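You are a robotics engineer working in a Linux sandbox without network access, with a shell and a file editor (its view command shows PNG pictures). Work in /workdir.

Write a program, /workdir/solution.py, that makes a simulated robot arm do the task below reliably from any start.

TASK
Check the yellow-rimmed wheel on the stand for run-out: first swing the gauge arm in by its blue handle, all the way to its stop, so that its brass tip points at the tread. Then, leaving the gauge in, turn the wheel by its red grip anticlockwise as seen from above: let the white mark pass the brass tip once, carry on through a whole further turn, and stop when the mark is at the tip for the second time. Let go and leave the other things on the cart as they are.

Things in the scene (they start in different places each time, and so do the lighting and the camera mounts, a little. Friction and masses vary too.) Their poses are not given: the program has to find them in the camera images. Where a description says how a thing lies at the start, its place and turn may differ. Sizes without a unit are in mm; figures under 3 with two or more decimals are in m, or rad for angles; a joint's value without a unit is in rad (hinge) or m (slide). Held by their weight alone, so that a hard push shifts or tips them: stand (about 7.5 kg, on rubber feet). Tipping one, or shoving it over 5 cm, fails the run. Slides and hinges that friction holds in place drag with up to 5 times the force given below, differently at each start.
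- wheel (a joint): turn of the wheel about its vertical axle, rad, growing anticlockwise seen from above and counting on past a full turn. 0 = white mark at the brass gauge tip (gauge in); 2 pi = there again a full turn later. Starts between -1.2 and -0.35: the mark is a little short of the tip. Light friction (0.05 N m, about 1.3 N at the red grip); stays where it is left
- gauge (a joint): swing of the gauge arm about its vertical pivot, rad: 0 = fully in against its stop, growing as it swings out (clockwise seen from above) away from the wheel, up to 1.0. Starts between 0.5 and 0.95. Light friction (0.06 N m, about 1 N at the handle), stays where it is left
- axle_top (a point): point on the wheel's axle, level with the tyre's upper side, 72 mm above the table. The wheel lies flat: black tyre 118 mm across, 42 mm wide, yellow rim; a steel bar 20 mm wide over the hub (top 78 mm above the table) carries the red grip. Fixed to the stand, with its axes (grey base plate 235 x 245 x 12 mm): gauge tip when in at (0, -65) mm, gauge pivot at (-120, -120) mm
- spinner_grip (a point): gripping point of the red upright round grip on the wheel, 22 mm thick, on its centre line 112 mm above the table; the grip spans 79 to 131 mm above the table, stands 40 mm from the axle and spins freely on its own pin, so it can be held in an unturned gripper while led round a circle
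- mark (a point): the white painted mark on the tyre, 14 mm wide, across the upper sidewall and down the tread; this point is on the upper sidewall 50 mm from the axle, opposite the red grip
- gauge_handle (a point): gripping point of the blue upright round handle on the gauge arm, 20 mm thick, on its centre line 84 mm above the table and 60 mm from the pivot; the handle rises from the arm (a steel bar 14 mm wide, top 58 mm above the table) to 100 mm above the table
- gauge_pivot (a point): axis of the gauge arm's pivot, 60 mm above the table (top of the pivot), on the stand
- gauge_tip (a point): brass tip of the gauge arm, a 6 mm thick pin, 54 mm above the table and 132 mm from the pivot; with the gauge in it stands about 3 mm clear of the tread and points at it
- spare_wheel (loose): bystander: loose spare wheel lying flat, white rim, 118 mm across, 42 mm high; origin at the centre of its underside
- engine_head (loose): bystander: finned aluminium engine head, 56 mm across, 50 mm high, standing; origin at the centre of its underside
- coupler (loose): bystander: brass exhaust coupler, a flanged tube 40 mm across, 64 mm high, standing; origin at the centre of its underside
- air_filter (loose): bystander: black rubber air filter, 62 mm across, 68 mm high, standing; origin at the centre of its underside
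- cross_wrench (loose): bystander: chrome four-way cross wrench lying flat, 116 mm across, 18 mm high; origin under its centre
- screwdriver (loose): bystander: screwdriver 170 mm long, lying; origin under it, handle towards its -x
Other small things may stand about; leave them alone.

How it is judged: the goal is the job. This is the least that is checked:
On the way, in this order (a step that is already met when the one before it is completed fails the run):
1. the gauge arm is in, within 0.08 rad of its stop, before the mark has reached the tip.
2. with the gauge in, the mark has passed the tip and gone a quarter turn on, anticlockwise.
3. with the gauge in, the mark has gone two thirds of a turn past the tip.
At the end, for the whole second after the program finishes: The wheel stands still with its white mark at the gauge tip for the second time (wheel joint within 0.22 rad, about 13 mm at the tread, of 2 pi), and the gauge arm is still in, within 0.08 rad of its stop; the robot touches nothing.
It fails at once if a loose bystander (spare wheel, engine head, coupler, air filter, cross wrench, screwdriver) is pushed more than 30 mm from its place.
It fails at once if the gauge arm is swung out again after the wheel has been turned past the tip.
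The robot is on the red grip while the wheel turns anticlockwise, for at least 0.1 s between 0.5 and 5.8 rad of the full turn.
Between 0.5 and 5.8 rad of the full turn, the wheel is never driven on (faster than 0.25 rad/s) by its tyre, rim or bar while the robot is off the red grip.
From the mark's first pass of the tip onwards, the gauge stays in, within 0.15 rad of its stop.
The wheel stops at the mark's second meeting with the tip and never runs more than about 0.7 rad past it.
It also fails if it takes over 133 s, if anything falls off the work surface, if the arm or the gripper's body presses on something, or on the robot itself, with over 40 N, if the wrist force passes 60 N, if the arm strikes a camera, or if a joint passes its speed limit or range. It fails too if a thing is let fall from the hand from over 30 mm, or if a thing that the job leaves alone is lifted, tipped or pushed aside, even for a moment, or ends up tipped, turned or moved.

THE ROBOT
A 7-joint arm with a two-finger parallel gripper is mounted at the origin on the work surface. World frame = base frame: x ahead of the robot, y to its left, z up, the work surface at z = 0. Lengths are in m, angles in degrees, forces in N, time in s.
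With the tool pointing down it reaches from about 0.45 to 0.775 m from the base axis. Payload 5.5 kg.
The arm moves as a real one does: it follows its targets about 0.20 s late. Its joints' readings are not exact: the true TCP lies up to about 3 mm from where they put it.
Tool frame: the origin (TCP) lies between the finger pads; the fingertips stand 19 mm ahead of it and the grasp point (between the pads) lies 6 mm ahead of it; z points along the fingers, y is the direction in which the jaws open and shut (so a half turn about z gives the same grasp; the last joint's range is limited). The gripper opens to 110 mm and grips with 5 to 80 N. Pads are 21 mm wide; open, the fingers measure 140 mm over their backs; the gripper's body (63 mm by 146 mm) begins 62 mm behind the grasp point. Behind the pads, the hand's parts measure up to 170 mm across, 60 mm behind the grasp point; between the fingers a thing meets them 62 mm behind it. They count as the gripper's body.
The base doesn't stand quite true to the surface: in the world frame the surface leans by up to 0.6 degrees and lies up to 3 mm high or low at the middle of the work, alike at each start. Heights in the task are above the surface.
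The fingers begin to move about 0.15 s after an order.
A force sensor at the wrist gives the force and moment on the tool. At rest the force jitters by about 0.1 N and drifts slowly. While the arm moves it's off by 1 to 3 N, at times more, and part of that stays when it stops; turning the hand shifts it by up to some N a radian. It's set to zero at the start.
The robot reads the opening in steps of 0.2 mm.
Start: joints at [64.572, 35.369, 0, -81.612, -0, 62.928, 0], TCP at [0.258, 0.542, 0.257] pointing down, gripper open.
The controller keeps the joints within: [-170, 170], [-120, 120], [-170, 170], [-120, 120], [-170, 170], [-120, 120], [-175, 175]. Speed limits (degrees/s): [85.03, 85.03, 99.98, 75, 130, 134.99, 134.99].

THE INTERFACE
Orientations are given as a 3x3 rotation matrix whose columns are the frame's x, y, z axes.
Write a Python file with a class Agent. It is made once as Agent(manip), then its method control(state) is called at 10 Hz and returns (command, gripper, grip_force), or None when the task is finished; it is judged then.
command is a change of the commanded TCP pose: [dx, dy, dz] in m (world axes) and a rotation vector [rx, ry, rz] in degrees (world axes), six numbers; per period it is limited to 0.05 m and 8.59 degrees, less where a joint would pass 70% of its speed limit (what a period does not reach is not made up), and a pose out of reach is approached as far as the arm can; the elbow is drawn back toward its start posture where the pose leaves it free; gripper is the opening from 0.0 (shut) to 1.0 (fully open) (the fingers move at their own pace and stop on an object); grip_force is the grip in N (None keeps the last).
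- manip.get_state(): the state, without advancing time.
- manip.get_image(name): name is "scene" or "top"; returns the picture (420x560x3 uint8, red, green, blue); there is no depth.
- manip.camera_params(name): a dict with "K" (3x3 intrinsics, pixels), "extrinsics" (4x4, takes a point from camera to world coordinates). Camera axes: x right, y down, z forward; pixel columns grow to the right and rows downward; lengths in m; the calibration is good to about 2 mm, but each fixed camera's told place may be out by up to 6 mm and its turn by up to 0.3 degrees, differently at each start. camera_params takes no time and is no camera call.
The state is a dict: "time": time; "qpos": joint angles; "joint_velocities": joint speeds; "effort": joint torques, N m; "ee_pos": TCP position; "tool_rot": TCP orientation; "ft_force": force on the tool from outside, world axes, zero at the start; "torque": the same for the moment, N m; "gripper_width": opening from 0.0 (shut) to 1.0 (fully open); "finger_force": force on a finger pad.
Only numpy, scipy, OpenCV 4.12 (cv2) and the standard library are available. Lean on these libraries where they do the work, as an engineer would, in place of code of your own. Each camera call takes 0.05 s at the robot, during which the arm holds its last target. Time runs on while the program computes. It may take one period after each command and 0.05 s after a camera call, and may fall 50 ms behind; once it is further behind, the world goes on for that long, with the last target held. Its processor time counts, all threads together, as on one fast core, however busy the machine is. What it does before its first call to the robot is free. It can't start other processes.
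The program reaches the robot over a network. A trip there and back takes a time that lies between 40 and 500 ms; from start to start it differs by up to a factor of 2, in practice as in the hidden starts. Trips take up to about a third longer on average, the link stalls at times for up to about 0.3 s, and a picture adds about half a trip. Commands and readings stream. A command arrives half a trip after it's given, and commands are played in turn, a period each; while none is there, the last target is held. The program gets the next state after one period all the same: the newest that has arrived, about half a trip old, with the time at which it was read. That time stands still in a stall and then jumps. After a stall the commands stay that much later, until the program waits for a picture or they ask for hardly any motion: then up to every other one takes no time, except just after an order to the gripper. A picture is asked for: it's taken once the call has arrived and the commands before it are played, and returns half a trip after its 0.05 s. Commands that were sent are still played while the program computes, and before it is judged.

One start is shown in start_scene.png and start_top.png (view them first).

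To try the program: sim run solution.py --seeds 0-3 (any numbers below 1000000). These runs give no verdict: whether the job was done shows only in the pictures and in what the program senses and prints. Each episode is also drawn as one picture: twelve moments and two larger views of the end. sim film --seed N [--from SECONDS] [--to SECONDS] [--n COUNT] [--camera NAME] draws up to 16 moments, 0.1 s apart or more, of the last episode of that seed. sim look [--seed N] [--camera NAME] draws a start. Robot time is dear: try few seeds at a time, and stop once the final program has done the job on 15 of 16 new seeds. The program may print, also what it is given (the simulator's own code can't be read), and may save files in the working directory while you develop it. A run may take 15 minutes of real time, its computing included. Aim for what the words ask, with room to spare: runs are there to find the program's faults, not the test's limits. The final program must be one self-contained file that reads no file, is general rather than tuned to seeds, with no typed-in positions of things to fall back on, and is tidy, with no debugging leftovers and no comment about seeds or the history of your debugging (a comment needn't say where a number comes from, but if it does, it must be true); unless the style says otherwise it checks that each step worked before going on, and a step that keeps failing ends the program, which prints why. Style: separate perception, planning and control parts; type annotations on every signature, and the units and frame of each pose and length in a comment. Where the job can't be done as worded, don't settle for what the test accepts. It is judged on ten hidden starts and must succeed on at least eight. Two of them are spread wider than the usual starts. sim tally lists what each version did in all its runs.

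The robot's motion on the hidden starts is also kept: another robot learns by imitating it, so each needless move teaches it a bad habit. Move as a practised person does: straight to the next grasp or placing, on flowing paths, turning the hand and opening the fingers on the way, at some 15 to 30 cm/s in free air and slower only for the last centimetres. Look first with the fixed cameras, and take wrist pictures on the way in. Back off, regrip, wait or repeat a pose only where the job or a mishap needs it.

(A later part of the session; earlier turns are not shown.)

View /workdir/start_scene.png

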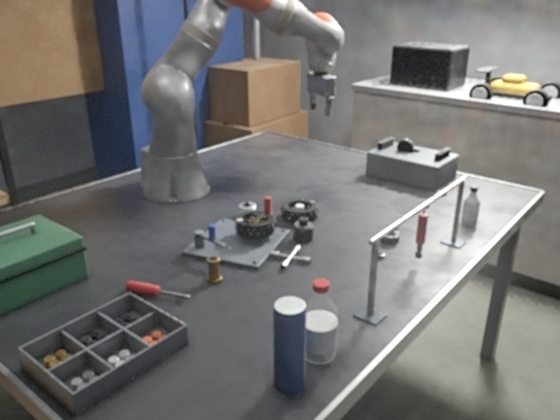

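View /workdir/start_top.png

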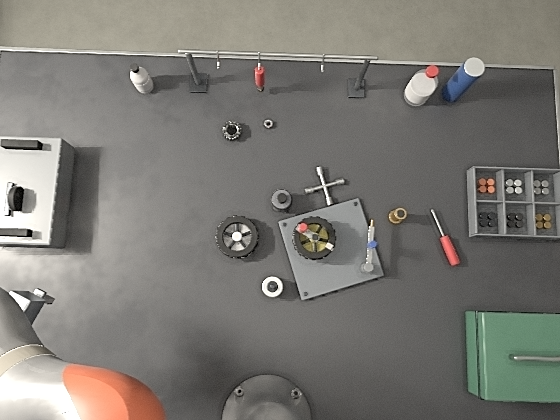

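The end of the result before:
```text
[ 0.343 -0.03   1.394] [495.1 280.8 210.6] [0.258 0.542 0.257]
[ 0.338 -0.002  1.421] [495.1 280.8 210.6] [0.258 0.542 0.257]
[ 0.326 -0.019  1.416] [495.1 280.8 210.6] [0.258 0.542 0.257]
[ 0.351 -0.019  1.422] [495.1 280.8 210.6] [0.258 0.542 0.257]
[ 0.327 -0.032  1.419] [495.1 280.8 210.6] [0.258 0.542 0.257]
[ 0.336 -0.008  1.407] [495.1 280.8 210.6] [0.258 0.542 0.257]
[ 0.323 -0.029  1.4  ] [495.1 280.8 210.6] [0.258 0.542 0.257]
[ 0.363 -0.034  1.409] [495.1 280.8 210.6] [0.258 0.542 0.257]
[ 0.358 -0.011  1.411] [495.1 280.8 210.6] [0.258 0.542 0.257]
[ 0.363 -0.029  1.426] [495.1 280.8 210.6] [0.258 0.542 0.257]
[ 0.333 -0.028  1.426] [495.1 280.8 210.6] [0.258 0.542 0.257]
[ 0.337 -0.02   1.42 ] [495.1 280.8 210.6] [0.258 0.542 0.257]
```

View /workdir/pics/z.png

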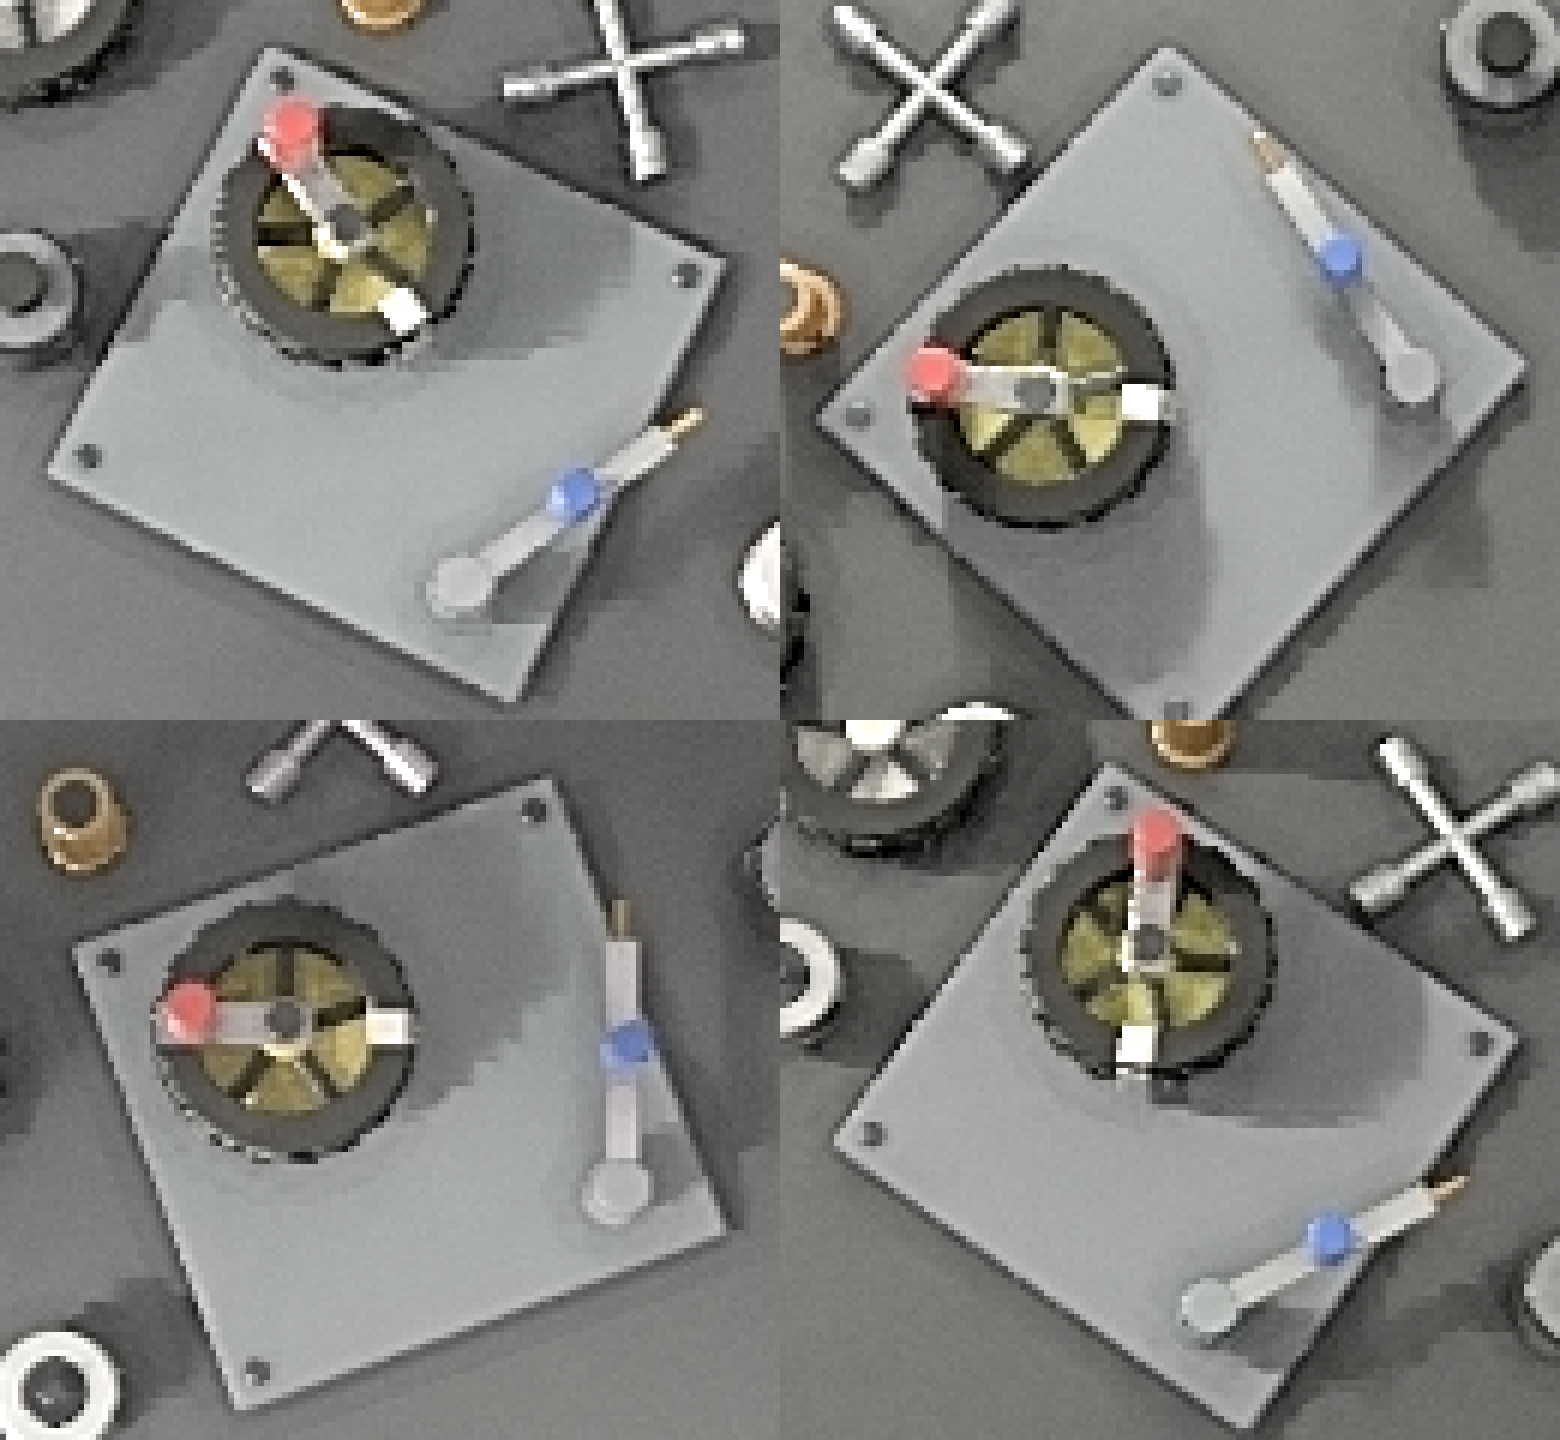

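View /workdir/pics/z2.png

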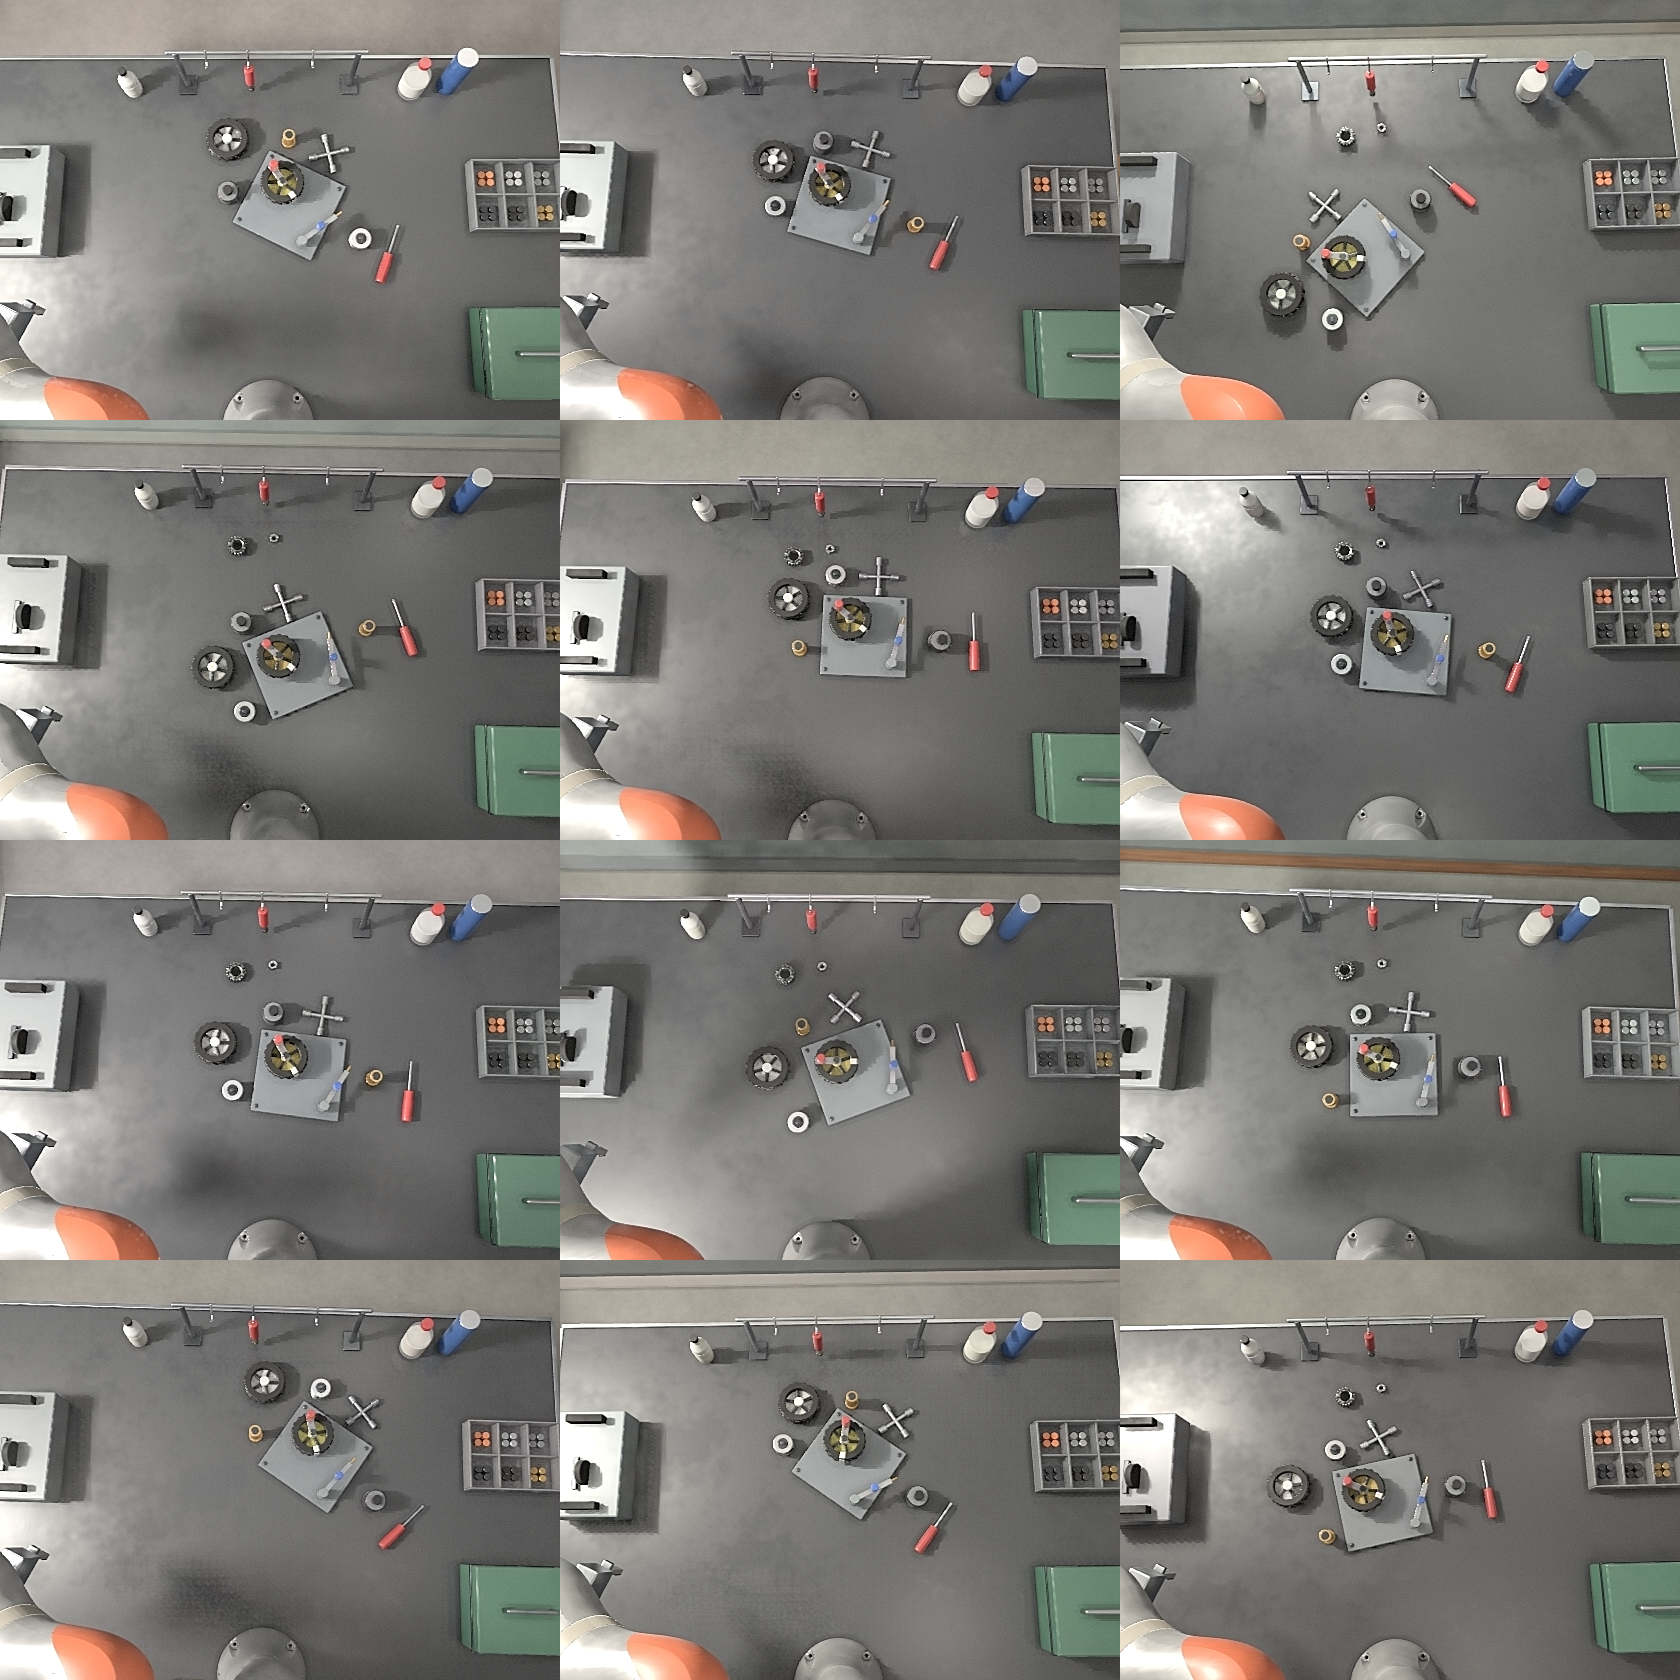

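```bash
cd /workdir; cat > rect.py <<'E'
import pickle,cv2,numpy as np
def rect(img,P,c,z,half,res,yaw=0):
    n=int(round(half/res));T=np.linalg.inv(P['extrinsics'])
    cs,sn=np.cos(yaw)*res,np.sin(yaw)*res
    A=np.array([[cs,-sn,c[0]-n*(cs-sn)],[sn,cs,c[1]-n*(cs+sn)],[0,0,z],[0,0,1]])
    H=P['K']@T[:3]@A
    return cv2.warpPerspective(img,H,(2*n+1,2*n+1),flags=cv2.INTER_CUBIC|cv2.WARP_INVERSE_MAP)
if __name__=='__main__':
    ims=[]
    for i in range(12):
        d=pickle.load(open(f'data/p{i}.pkl','rb'))
        im=rect(d['top'],d['top_p'],(0.05,0),0.02,0.15,0.0006).copy()
        cv2.circle(im,(250-83,250),int(.12/.0006),(255,0,0),1)
        ims.append(im[:,150:])
    cv2.imwrite('pics/z.png',np.vstack([np.hstack(ims[k:k+4]) for k in range(0,12,4)])[...,::-1])
E
python3 rect.py
```

View /workdir/pics/z.png

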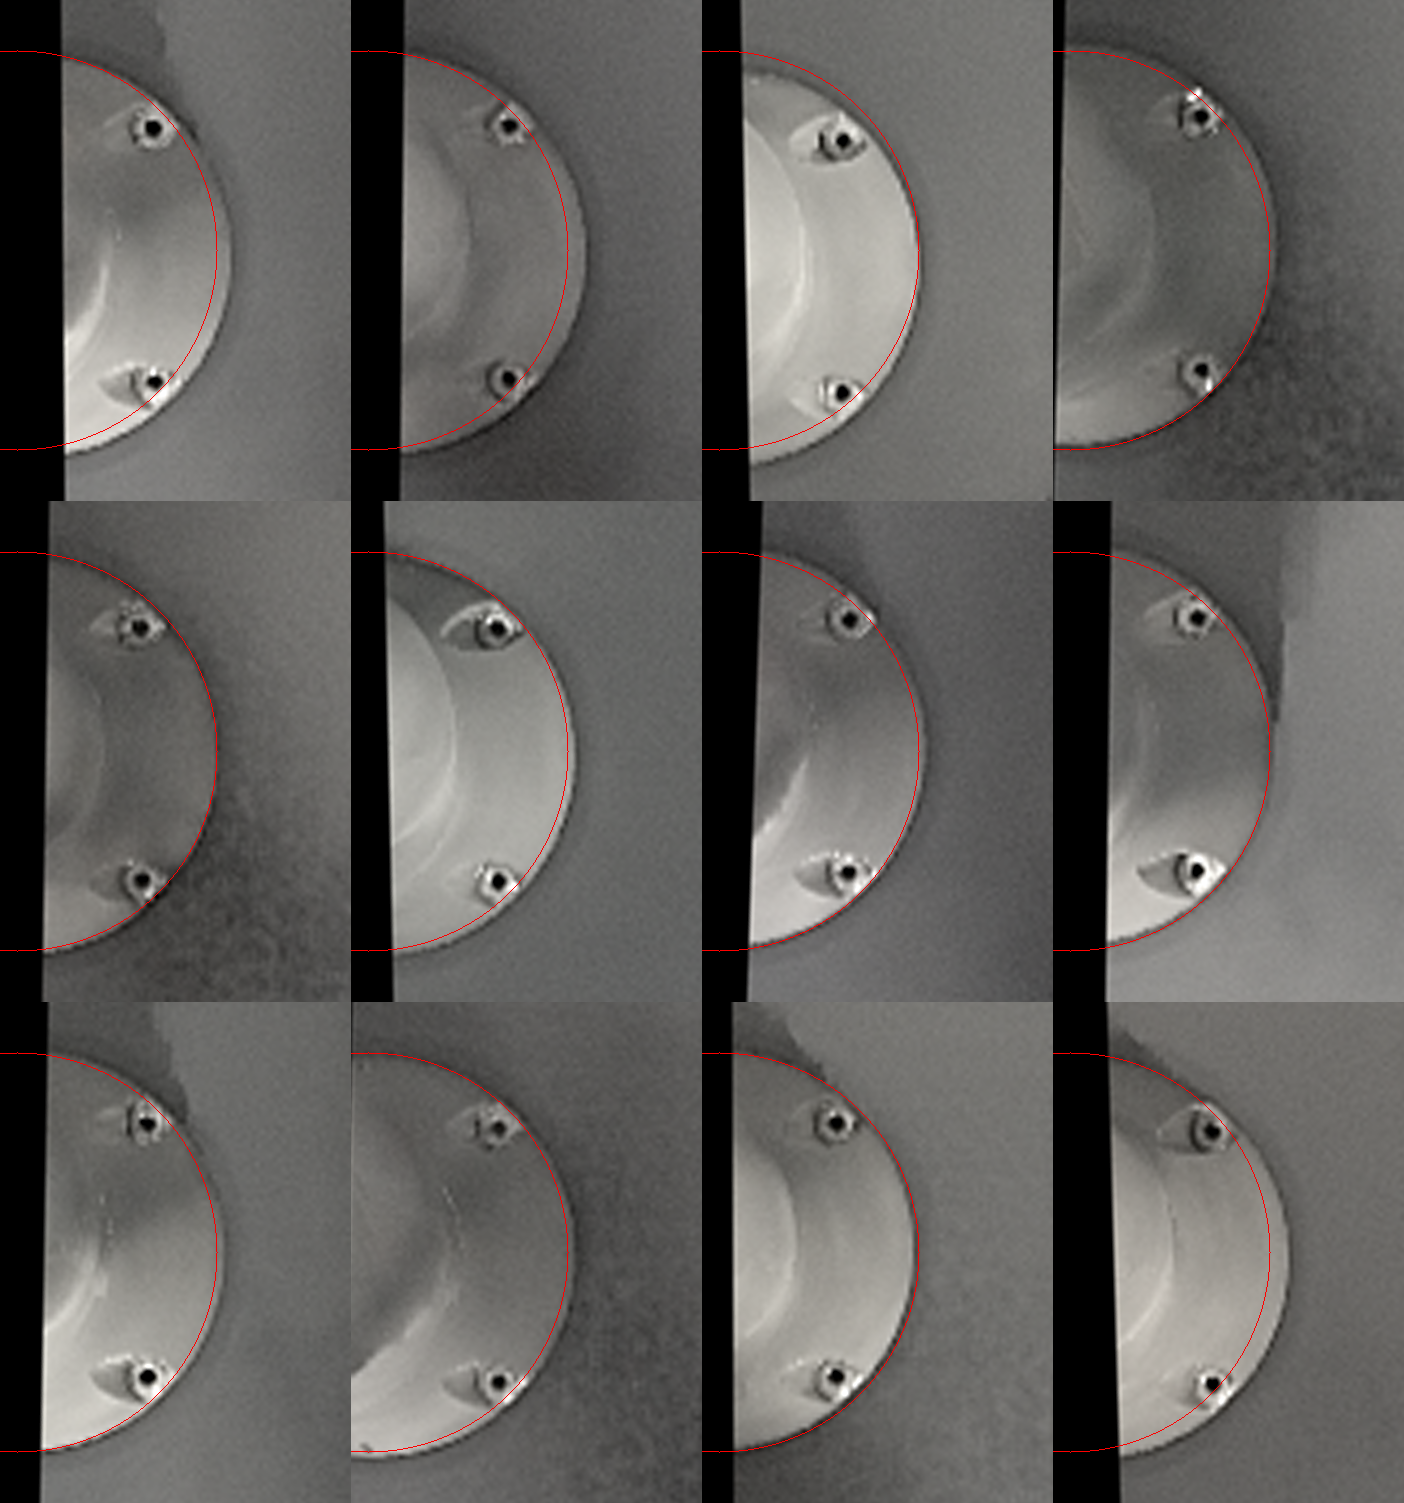

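```bash
cd /workdir; cat > perc.py <<'E'
from __future__ import annotations

from dataclasses import dataclass, replace
from typing import Any, Callable, Generator, Optional

import cv2
import numpy as np
from scipy.optimize import least_squares
from scipy.spatial.transform import Rotation

Array = np.ndarray


class StepFailed(Exception):
    """A step of the job could not be done; the message says why."""


# ----------------------------------------------------------------------------
# Model of the stand. Lengths in m, angles in rad, heights above the table.
# Stand frame: origin on the axle, gauge tip (when in) on its -y axis.
# ----------------------------------------------------------------------------
PIVOT = np.array([-0.120, -0.120])           # gauge pivot, stand frame
GAUGE_IN_HEADING = float(np.arctan2(0.055, 0.120))  # pivot to tip, gauge in
HANDLE_ARM, HANDLE_WIDTH = 0.060, 0.020      # blue handle: from pivot, thickness
GRIP_ARM, GRIP_WIDTH = 0.040, 0.022          # red grip: from axle, thickness
MARK_ARM = 0.050                             # white mark: from axle
BRASS_ARM = 0.124                            # middle of the brass pin: from pivot
TYRE_TOP = 0.072
# The two front bolt holes in the robot's foot, world frame.
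FOOT_HOLES = np.array([[0.076, 0.076], [0.076, -0.076]])
FOOT_HOLE_HEIGHT = 0.020


def unit(angle: float) -> Array:
    """Horizontal unit vector at `angle` (rad) from the x axis."""
    return np.array([np.cos(angle), np.sin(angle)])


def heading(vector: Array) -> float:
    """Angle (rad) of a horizontal vector from the x axis."""
    return float(np.arctan2(vector[1], vector[0]))


def wrap(angle: float, period: float = 2 * np.pi) -> float:
    """`angle` (rad) brought within half a period of zero."""
    return float((angle + period / 2) % period - period / 2)


@dataclass(frozen=True)
class Stand:
    """Pose of the stand and of its joints; all points are world x, y in m."""

    axle: Array
    yaw: float    # rad, stand frame about world z
    wheel: float  # rad, 0 = mark at the tip
    gauge: float  # rad, 0 = in

    @property
    def pivot(self) -> Array:
        return self.axle + PIVOT[0] * unit(self.yaw) + PIVOT[1] * unit(self.yaw + np.pi / 2)

    def gauge_heading(self, gauge: float) -> float:
        """World heading (rad) of the gauge arm at joint value `gauge`."""
        return self.yaw + GAUGE_IN_HEADING - gauge

    def grip_heading(self, wheel: float) -> float:
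        """World heading (rad) from axle to red grip at joint value `wheel`."""
        return self.yaw + np.pi / 2 + wheel

    def on_gauge(self, gauge: float, arm: float = HANDLE_ARM) -> Array:
        """Point of the gauge arm, `arm` m from the pivot."""
        return self.pivot + arm * unit(self.gauge_heading(gauge))

    def on_wheel(self, wheel: float, arm: float = GRIP_ARM) -> Array:
        """Point of the wheel, `arm` m from the axle toward the red grip."""
        return self.axle + arm * unit(self.grip_heading(wheel))


# ----------------------------------------------------------------------------
# Perception
# ----------------------------------------------------------------------------
def redness(rgb: Array) -> Array:
    return rgb[..., 0] - np.maximum(rgb[..., 1], rgb[..., 2]) - np.abs(rgb[..., 1] - rgb[..., 2])


def blueness(rgb: Array) -> Array:
    return rgb[..., 2] - rgb[..., 0]


def yellowness(rgb: Array) -> Array:
    return np.minimum(rgb[..., 0], rgb[..., 1]) - rgb[..., 2] - 0.5 * np.abs(rgb[..., 0] - rgb[..., 1])


def brassiness(rgb: Array) -> Array:
    return rgb[..., 0] - rgb[..., 2]


def whiteness(rgb: Array) -> Array:
    return rgb.min(axis=-1)


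def darkness(rgb: Array) -> Array:
    return -np.log(rgb.mean(axis=-1).clip(0) + 20.0) * 50.0


@dataclass(frozen=True)
class Landmark:
    """A roundish patch that stands out from its surroundings by `score`."""

    score: Callable[[Array], Array]
    height: float    # m above the table at which the patch appears to lie
    radius: float    # m
    contrast: float  # least score difference to the surroundings


RIM = Landmark(yellowness, 0.060, 0.038, 5.0)
GRIP = Landmark(redness, 0.120, 0.011, 15.0)
HANDLE = Landmark(blueness, 0.090, 0.010, 15.0)
HUB = Landmark(darkness, 0.080, 0.007, 8.0)
MARK = Landmark(whiteness, TYRE_TOP, 0.008, 30.0)
BRASS = Landmark(brassiness, 0.054, 0.006, 5.0)
FOOT_HOLE = Landmark(darkness, FOOT_HOLE_HEIGHT, 0.004, 8.0)


class TopView:
    """A picture from the overhead camera, searched in metric horizontal planes."""

    def __init__(self, image: Array, params: dict[str, Array]) -> None:
        self.image = image.astype(np.float32)
        self.projection = params["K"] @ np.linalg.inv(params["extrinsics"])[:3]

    def response(self, mark: Landmark, centre: Array, reach: float, cell: float) -> Array:
        """Contrast of `mark` on a grid (rows y, columns x; `cell` m) within `reach` m of `centre`."""
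        radius = mark.radius / cell
        pad = int(np.ceil(1.5 * radius)) + 1
        half = int(round(reach / cell)) + pad
        grid_to_world = np.array([[cell, 0, centre[0] - half * cell],
                                  [0, cell, centre[1] - half * cell],
                                  [0, 0, mark.height],
                                  [0, 0, 1]])
        patch = cv2.warpPerspective(self.image, self.projection @ grid_to_world, (2 * half + 1,) * 2,
                                    flags=cv2.INTER_LINEAR | cv2.WARP_INVERSE_MAP,
                                    borderMode=cv2.BORDER_REPLICATE)
        distance = np.hypot(*np.mgrid[-pad:pad + 1, -pad:pad + 1])
        disc = np.clip(radius - distance + 0.5, 0, 1)
        ring = np.clip(1.5 * radius - distance + 0.5, 0, 1) - disc
        kernel = disc / disc.sum() - ring / ring.sum()
        return cv2.filter2D(mark.score(patch), -1, kernel)[pad:-pad, pad:-pad]

    def find(self, mark: Landmark, centre: Array, outer: float, inner: float = 0.0) -> Optional[Array]:
        """World x, y (m) of `mark`, between `inner` and `outer` m from `centre`; None if absent."""
        cell = max(0.00025, outer / 120)
        response = self.response(mark, centre, outer, cell)
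        half = response.shape[0] // 2
        distance = cell * np.hypot(*np.mgrid[-half:half + 1, -half:half + 1])
        allowed = ((distance >= inner) & (distance <= outer)).astype(np.uint8)
        _, best, _, place = cv2.minMaxLoc(response, allowed)
        self.log.append(best)
        return centre + cell * (np.array(place) - half) if best >= mark.contrast else None
    log=[]

    def require(self, name: str, mark: Landmark, centre: Array, outer: float, inner: float = 0.0) -> Array:
        """As `find`, for a landmark that has to be there."""
        place = self.find(mark, centre, outer, inner)
        if place is None:
            raise StepFailed(f"cannot see the {name}")
        return place
E
cat > tp.py <<'E'
from perc import *
import pickle,time,glob
np.set_printoptions(precision=1,suppress=True,linewidth=200)
R=[]
for i in range(12):
    d=pickle.load(open(f'data/p{i}.pkl','rb'));t=time.process_time()
    v=TopView(d['top'],d['top_p']);v.log.clear()
    holes=np.array([v.find(FOOT_HOLE,h,.018) for h in FOOT_HOLES])-FOOT_HOLES
    rim=v.find(RIM,np.array([.6,0]),.4)
    hub=v.find(HUB,rim,.010)
    grip=v.find(GRIP,hub,.05,.03); grip=v.find(GRIP,grip,.004)
    mark=v.find(MARK,hub-(grip-hub)*1.2,.008)
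    h=v.find(HANDLE,hub,.18,.10);h=v.find(HANDLE,h,.004)
    D=np.linalg.norm(h-hub);L=np.linalg.norm(PIVOT)
    g=np.arccos((L*L+.0036-D*D)/(2*L*.06))-(np.pi/4-GAUGE_IN_HEADING)
    yaw=heading(h-hub)-heading(Stand(np.zeros(2),0,0,g).on_gauge(g))
    s=Stand(hub,yaw,wrap(heading(grip-mark)-yaw-np.pi/2),g)
    b=v.find(BRASS,s.on_gauge(g,BRASS_ARM),.015)
    f=lambda x:Stand(x[:2],*x[2:])
    def res(x):
        s=f(x);return 1000*np.r_[s.axle-hub,s.on_wheel(s.wheel)-grip,s.on_wheel(s.wheel,-.0475)-mark,s.on_gauge(s.gauge)-h,s.on_gauge(s.gauge,BRASS_ARM)-b]
    r=least_squares(res,np.r_[hub,yaw,s.wheel,g])
    print(i,'%.3f'%(time.process_time()-t),holes.ravel()*1e3,np.array(v.log),(rim-hub)*1e3)
    print('   ',' '.join('%.3f'%a for a in r.x),r.fun,np.array([np.linalg.norm(a) for a in(grip-hub,mark-hub,b-h)])*1e3,'%.3f'%(g-r.x[4]))
    R.append(np.r_[r.fun,holes.ravel()*1e3])
print(np.mean(R,0),np.std(R,0))
E
python3 tp.py
```

```text
0 0.049 [6.8 3.3 5.5 2.5] [ 56.1  61.   22.5  16.6  51.1  51.1 103.8  39.2  39.3  11.6] [0.8 1.8]
    0.658 -0.038 -0.462 -0.521 0.913 [ 2.3  0.3 -2.  -0.7 -0.   0.5 -0.3 -0.5  0.   0.4] [44.1 45.7 64.6] -0.042
1 0.040 [8.5 1.  9.  1.3] [ 48.2  48.2  17.   17.2  45.5  45.5 112.   35.8  35.8  12.6] [2.  1.8]
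    0.657 0.002 -0.257 -0.705 0.837 [ 2.2  0.4 -2.1 -0.8  0.   0.5  0.2 -0.6 -0.4  0.5] [44.3 45.8 65.2] -0.035
2 0.039 [-2.   9.5 -1.5 10.2] [ 62.   56.9  25.8  12.6  53.   53.  119.3  40.1  40.3  10.1] [-3.   0.3]
    0.450 0.142 0.821 -0.943 0.688 [ 0.1  2.   0.  -0.4 -0.2 -1.7  0.7  0.6 -0.7 -0.5] [42.4 43.8 65.7] -0.024
3 0.038 [ 3.  -4.3  3.  -4.3] [ 49.3  52.1  15.3  12.2  49.8  49.8 101.3  32.1  32.1  10.9] [-1.  -1.8]
    0.487 -0.001 0.412 -1.123 0.736 [ 2.3  0.2 -1.3  0.1 -0.7  0.5 -0.5 -1.5  0.2  0.7] [42.5 45.8 63.2] -0.028
4 0.038 [-0.8  1.5 -2.3  1.8] [ 46.9  34.8  17.8  14.   48.3  48.3 104.4  33.8  34.   10.1] [ 0.5 -0.3]
    0.612 -0.040 -0.026 -0.695 0.661 [ 2.3  0.1 -1.7 -0.7 -0.3  0.7 -0.9 -0.2  0.7  0. ] [43.3 46.3 62.6] -0.028
5 0.042 [2.3 2.  1.8 2.5] [ 61.7  50.3  16.4  16.1  48.9  48.9 113.3  37.   37.3   8.6] [ 1.8 -0.7]
    0.561 -0.006 -0.091 -1.164 0.712 [ 2.5  0.2 -1.5  0.1 -0.1  0.4 -0.6 -1.8 -0.3  1.1] [43.9 45.1 64.8] -0.054
6 0.041 [ 1.8 -3.3  2.3 -2.8] [ 58.1  45.4  20.3  17.5  54.6  54.6 107.6  42.6  42.8  10.8] [-3.  -1.3]
    0.559 -0.023 -0.106 -0.946 0.900 [-0.4 -0.7 -0.3  0.   0.6  0.5 -0.1  0.5  0.2 -0.4] [39.5 49.  63.2] 0.019
Traceback (most recent call last):
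  File "/workdir/tp.py", line 17, in <module>
    s=Stand(hub,yaw,wrap(heading(grip-mark)-yaw-np.pi/2),g)
                                 ~~~~^~~~~
TypeError: unsupported operand type(s) for -: 'float' and 'NoneType'
```

```bash
cd /workdir; cat > tp.py <<'E'
from perc import *
import pickle,time,glob
np.set_printoptions(precision=1,suppress=True,linewidth=200)
R=[]
SCREW=Landmark(darkness,.014,.005,5)
GRIP = Landmark(redness, 0.125, 0.011, 15.0)
for i in range(12):
    d=pickle.load(open(f'data/p{i}.pkl','rb'));t=time.process_time()
    v=TopView(d['top'],d['top_p']);v.log.clear()
    rim=v.find(RIM,np.array([.6,0]),.4)
    grip=v.find(GRIP,rim,.055,.025); grip=v.find(GRIP,grip,.004)
    mark=v.find(MARK,rim-.05*unit(heading(grip-rim)),.015)
    hub=(grip*50+mark*40)/90
    h=v.find(HANDLE,hub,.18,.10);h=v.find(HANDLE,h,.004)
    D=np.linalg.norm(h-hub);L=np.linalg.norm(PIVOT)
    g=np.arccos((L*L+.0036-D*D)/(2*L*.06))-(np.pi/4-GAUGE_IN_HEADING)
    yaw=heading(h-hub)-heading(Stand(np.zeros(2),0,0,g).on_gauge(g))
    s=Stand(hub,yaw,wrap(heading(grip-mark)-yaw-np.pi/2),g)
    b=v.find(BRASS,s.on_gauge(g,BRASS_ARM),.015)
    f=lambda x:Stand(x[:2],*x[2:])
    def res(x):
        s=f(x);return 1000*np.r_[s.on_wheel(s.wheel)-grip,s.on_wheel(s.wheel,-.049)-mark,s.on_gauge(s.gauge)-h,s.on_gauge(s.gauge,BRASS_ARM)-b]
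    r=least_squares(res,np.r_[hub,yaw,s.wheel,g]);s=f(r.x)
    Rm=np.array([unit(s.yaw),unit(s.yaw+np.pi/2)])
    sc=[]
    for c in[(.057,.057),(-.148,.057),(.057,-.158)]:
        p=v.find(SCREW,s.axle+np.array(c)@Rm,.012); sc+=list(Rm@(p-s.axle)*1e3) if p is not None else [np.nan]*2
    print(i,'%.3f'%(time.process_time()-t),np.array(v.log),(rim-hub)*1e3)
    print('   ',' '.join('%.3f'%a for a in r.x),r.fun,np.array([np.linalg.norm(a) for a in(grip-mark,b-h)])*1e3,'%.3f'%(g-r.x[4]),np.array(sc))
    R.append(np.r_[r.fun,sc])
print(np.nanmean(R,0),np.nanstd(R,0),sep='\n')
E
python3 tp.py
```

```text
0 0.050 [ 22.5  51.3  51.3 103.9  39.   39.3  11.6  19.2  17.3  14.8] [-2.7  0.8]
    0.659 -0.038 -0.463 -0.513 0.923 [ 0.2  0.1 -0.2 -0.1  0.1 -0.2 -0.1  0.2] [88.6 64.5] 0.005 [  65.4   63.7 -139.6   64.3   63.6 -152.2]
1 0.043 [ 17.   45.6  45.6 112.2  35.7  35.8  12.6  25.8  19.6  21.7] [-1.6  0.4]
    0.658 0.003 -0.260 -0.696 0.847 [ 0.2  0.1 -0.3 -0.2  0.6 -0.2 -0.5  0.3] [88.4 65.2] 0.011 [  64.3   62.8 -141.3   64.7   63.3 -152.4]
2 0.040 [ 25.8  53.1  53.1 119.3  40.1  40.3  10.1  10.3  10.9   9.5] [-3.1 -3.4]
    0.450 0.143 0.817 -0.936 0.697 [ 0.2  1.7 -0.2 -2.   0.5  1.1 -0.5 -0.7] [85.3 65.7] 0.020 [  61.5   66.1 -159.6   59.1   61.4 -148.1]
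3 0.038 [ 15.3  49.9  49.9 101.3  31.8  32.1  10.8  21.7  16.4  20.5] [-4.9 -2.5]
    0.488 -0.001 0.402 -1.111 0.738 [ 0.6  0.8 -0.3 -0.3 -0.4 -1.   0.2  0.5] [87.6 63.2] -0.017 [  62.4   64.5 -143.8   62.3   64.1 -151.5]
4 0.038 [ 17.8  48.5  48.5 105.6  33.7  34.   10.1  16.1  17.   16.8] [-3.3 -1.4]
    0.613 -0.039 -0.032 -0.678 0.671 [ 0.5  0.5 -0.5 -0.5 -0.5  0.2  0.5 -0.2] [87.6 62.9] 0.005 [  63.6   63.2 -140.2   62.8   64.8 -151.2]
5 0.038 [ 16.4  49.   49.  114.1  37.   37.3   8.6  25.9  25.   25.6] [-2.3 -0.9]
    0.562 -0.006 -0.101 -1.146 0.717 [ 1.   0.5 -0.3  0.  -0.2 -1.4 -0.4  0.9] [87.6 65.1] -0.023 [  62.2   63.  -142.4   63.3   62.4 -151.9]
6 0.040 [ 20.3  54.7  54.8 107.7  42.4  42.8  10.8  21.3  19.6  20.8] [-2.8 -0.9]
    0.559 -0.023 -0.105 -0.939 0.900 [ 0.6  0.3 -0.8 -0.5 -0.2  0.6  0.4 -0.5] [87.3 62.8] 0.014 [  63.8   63.8 -142.1   62.7   65.1 -151.4]
7 0.044 [18.2 46.1 46.1 89.6 30.7 30.9  7.6 19.  14.6 18.8] [-0.5 -7.4]
    0.550 -0.023 0.364 -0.364 0.803 [ 0.   0.7  0.  -0.7  0.4 -0.  -0.4  0. ] [87.5 64.7] 0.006 [  65.2   63.  -140.9   62.9   64.1 -152.7]
8 0.041 [ 23.7  55.1  55.1 108.4  33.7  33.7   9.9  27.4  26.5  24. ] [-3.2 -2.2]
    0.553 0.022 0.040 -0.465 0.682 [ 0.2  0.6 -0.4 -0.8 -0.   0.5  0.2 -0.3] [87.4 63.6] 0.016 [  63.8   64.2 -141.7   64.3   64.  -151. ]
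9 0.040 [ 23.5  42.9  43.  111.1  35.7  35.9  10.9  13.   15.8  12.9] [-4.  -1.5]
    0.664 -0.122 -0.587 -0.765 0.574 [ 0.9  0.2 -1.1 -0.2  0.2  0.1 -0.1 -0.1] [86.9 64.1] 0.010 [  65.1   63.9 -140.2   62.8   65.1 -152.6]
10 0.041 [ 22.4  43.2  43.2 107.7  44.3  44.3   9.9  15.4  14.2  16.4] [-5.3 -2. ]
    0.662 -0.021 -0.619 -1.069 0.932 [ 0.9 -0.1 -0.8  0.1 -0.3  0.1  0.2 -0.1] [87.3 63.6] 0.000 [  63.6   62.3 -141.4   62.3   63.8 -152.5]
11 0.040 [ 16.1  44.8  44.9 114.1  32.7  32.7  12.7  18.7  21.4  26.3] [-3.4 -4.3]
    0.537 0.081 0.192 -0.594 0.963 [ 0.9  2.1 -0.7 -1.8 -0.8 -0.6  0.6  0.2] [84.8 62.9] -0.012 [  61.6   62.5 -143.1   62.4   63.2 -152.3]
[   0.5    0.6   -0.5   -0.6   -0.1   -0.1    0.     0.    63.5   63.6 -143.    62.8   63.7 -151.7]
[0.3 0.6 0.3 0.6 0.4 0.7 0.4 0.4 1.3 1.  5.1 1.4 1.  1.2]
```

```bash
cd /workdir; cat > ba.py <<'E'
from perc import *
import pickle
np.set_printoptions(precision=1,suppress=True,linewidth=200)
SCREW=Landmark(darkness,.014,.005,5)
O=[];X=[]
for i in range(12):
    d=pickle.load(open(f'data/p{i}.pkl','rb'))
    v=TopView(d['top'],d['top_p'])
    rim=v.find(RIM,np.array([.6,0]),.4)
    grip=v.find(GRIP,rim,.055,.025); grip=v.find(GRIP,grip,.004)
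    mark=v.find(MARK,rim-.05*unit(heading(grip-rim)),.015)
    hub=(grip*48+mark*40)/88
    h=v.find(HANDLE,hub,.18,.10);h=v.find(HANDLE,h,.004)
    D=np.linalg.norm(h-hub);L=np.linalg.norm(PIVOT)
    g=np.arccos((L*L+.0036-D*D)/(2*L*.06))-(np.pi/4-GAUGE_IN_HEADING)
    yaw=heading(h-hub)-heading(Stand(np.zeros(2),0,0,g).on_gauge(g))
    s=Stand(hub,yaw,wrap(heading(grip-mark)-yaw-np.pi/2),g)
    b=v.find(BRASS,s.on_gauge(g,BRASS_ARM),.015)
    Rm=np.array([unit(s.yaw),unit(s.yaw+np.pi/2)])
    sc=[v.find(SCREW,s.axle+np.array(c)@Rm,.008) for c in[(.0635,.063),(-.1415,.063),(.0635,-.152)]]
    O.append((d['top_p']['extrinsics'][:3,3],grip,mark,h,b,sc));X.append(np.r_[hub,yaw,s.wheel,g])
def at(c,p,z,z2): return c[:2]+(p-c[:2])*(c[2]-z2)/(c[2]-z)
def res(x):
    zg,zh,rm,rb,sx,sy,zs=x[:7]/1e3;out=[]
    for (c,grip,mark,h,b,sc),y in zip(O,x[7:].reshape(-1,5)):
        s=Stand(y[:2],*y[2:]);Rm=np.array([unit(s.yaw),unit(s.yaw+np.pi/2)])
        out.append(np.r_[s.on_wheel(s.wheel)-at(c,grip,.12,zg),s.on_wheel(s.wheel,-rm)-mark,s.on_gauge(s.gauge)-at(c,h,.09,zh),s.on_gauge(s.gauge,rb)-b,
          np.ravel([s.axle+np.array(q)@Rm-at(c,p,.014,zs) for q,p in zip([(sx,sy),(sx-.205,sy),(sx,sy-.215)],sc)])])
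    return 1e3*np.ravel(out)
r=least_squares(res,np.r_[120,90,48,124,63.5,63,14,np.ravel(X)],loss='soft_l1')
print(r.x[:7]);print(r.fun.reshape(12,-1));np.set_printoptions(precision=3);print(r.x[7:].reshape(-1,5))
E
python3 ba.py
```

```text
[122.7  89.1  47.7 123.8  63.4  63.7  15.9]
[[ 0.1 -0.5  1.2  0.1 -0.1 -0.  -0.2  0.3 -0.6 -0.3 -0.5  0.3  0.3  0.1]
 [-0.4 -0.7  0.5  0.  -0.   0.1 -0.9  0.6  0.3  0.4  0.  -0.8  0.3  0.3]
 [-1.3  1.3 -1.4 -0.6 -0.3  0.9 -0.8 -1.4  1.5  0.3  1.3 -1.   2.9  0.2]
 [-0.6  0.  -0.3  0.2 -0.  -1.5  0.5  0.5  0.1 -0.4  0.7  0.5 -0.3  0.2]
 [ 0.2 -0.   0.3  0.1 -0.2  0.1  1.1 -0.2  0.2  0.2 -1.1  0.3 -0.4 -0.6]
 [-0.3  0.  -0.1  0.1 -0.7 -1.5 -0.7  1.1  1.   0.3  0.1 -0.3  0.9 -0.1]
 [-0.1  0.   0.   0.1  0.2  0.1  0.8 -0.6 -0.2 -0.   0.2  0.3 -1.   0.1]
 [ 0.5  0.3  0.4 -0.   0.5 -0.  -0.3  0.  -0.8 -0.4 -0.1  0.2 -0.4 -0. ]
 [ 0.   0.6 -0.   0.4 -0.1  0.5  0.2 -0.2 -0.2 -0.5  0.1 -0.4  0.  -0.3]
 [ 0.5 -0.5  0.2 -0.4  0.3 -0.3  0.2 -0.2 -0.6 -0.  -0.3  0.8 -0.4  0.8]
 [-0.4 -0.8 -0.1 -0.6 -0.5 -0.   0.3 -0.2  0.4  0.5  0.2  0.8  0.1  0.3]
 [-0.2  0.5 -1.  -1.7 -0.9 -1.4  0.6  0.4  0.9  0.7  0.4  0.1  0.   0.2]]
[[ 0.659 -0.038 -0.468 -0.51   0.92 ]
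 [ 0.658  0.002 -0.264 -0.695  0.841]
 [ 0.448  0.143  0.82  -0.94   0.708]
 [ 0.487 -0.001  0.41  -1.121  0.738]
 [ 0.613 -0.039 -0.03  -0.685  0.666]
 [ 0.561 -0.006 -0.098 -1.153  0.71 ]
 [ 0.559 -0.023 -0.101 -0.949  0.899]
 [ 0.551 -0.024  0.363 -0.372  0.797]
 [ 0.553  0.022  0.04  -0.467  0.683]
 [ 0.664 -0.123 -0.588 -0.769  0.57 ]
 [ 0.661 -0.022 -0.619 -1.069  0.923]
 [ 0.536  0.08   0.195 -0.597  0.954]]
```

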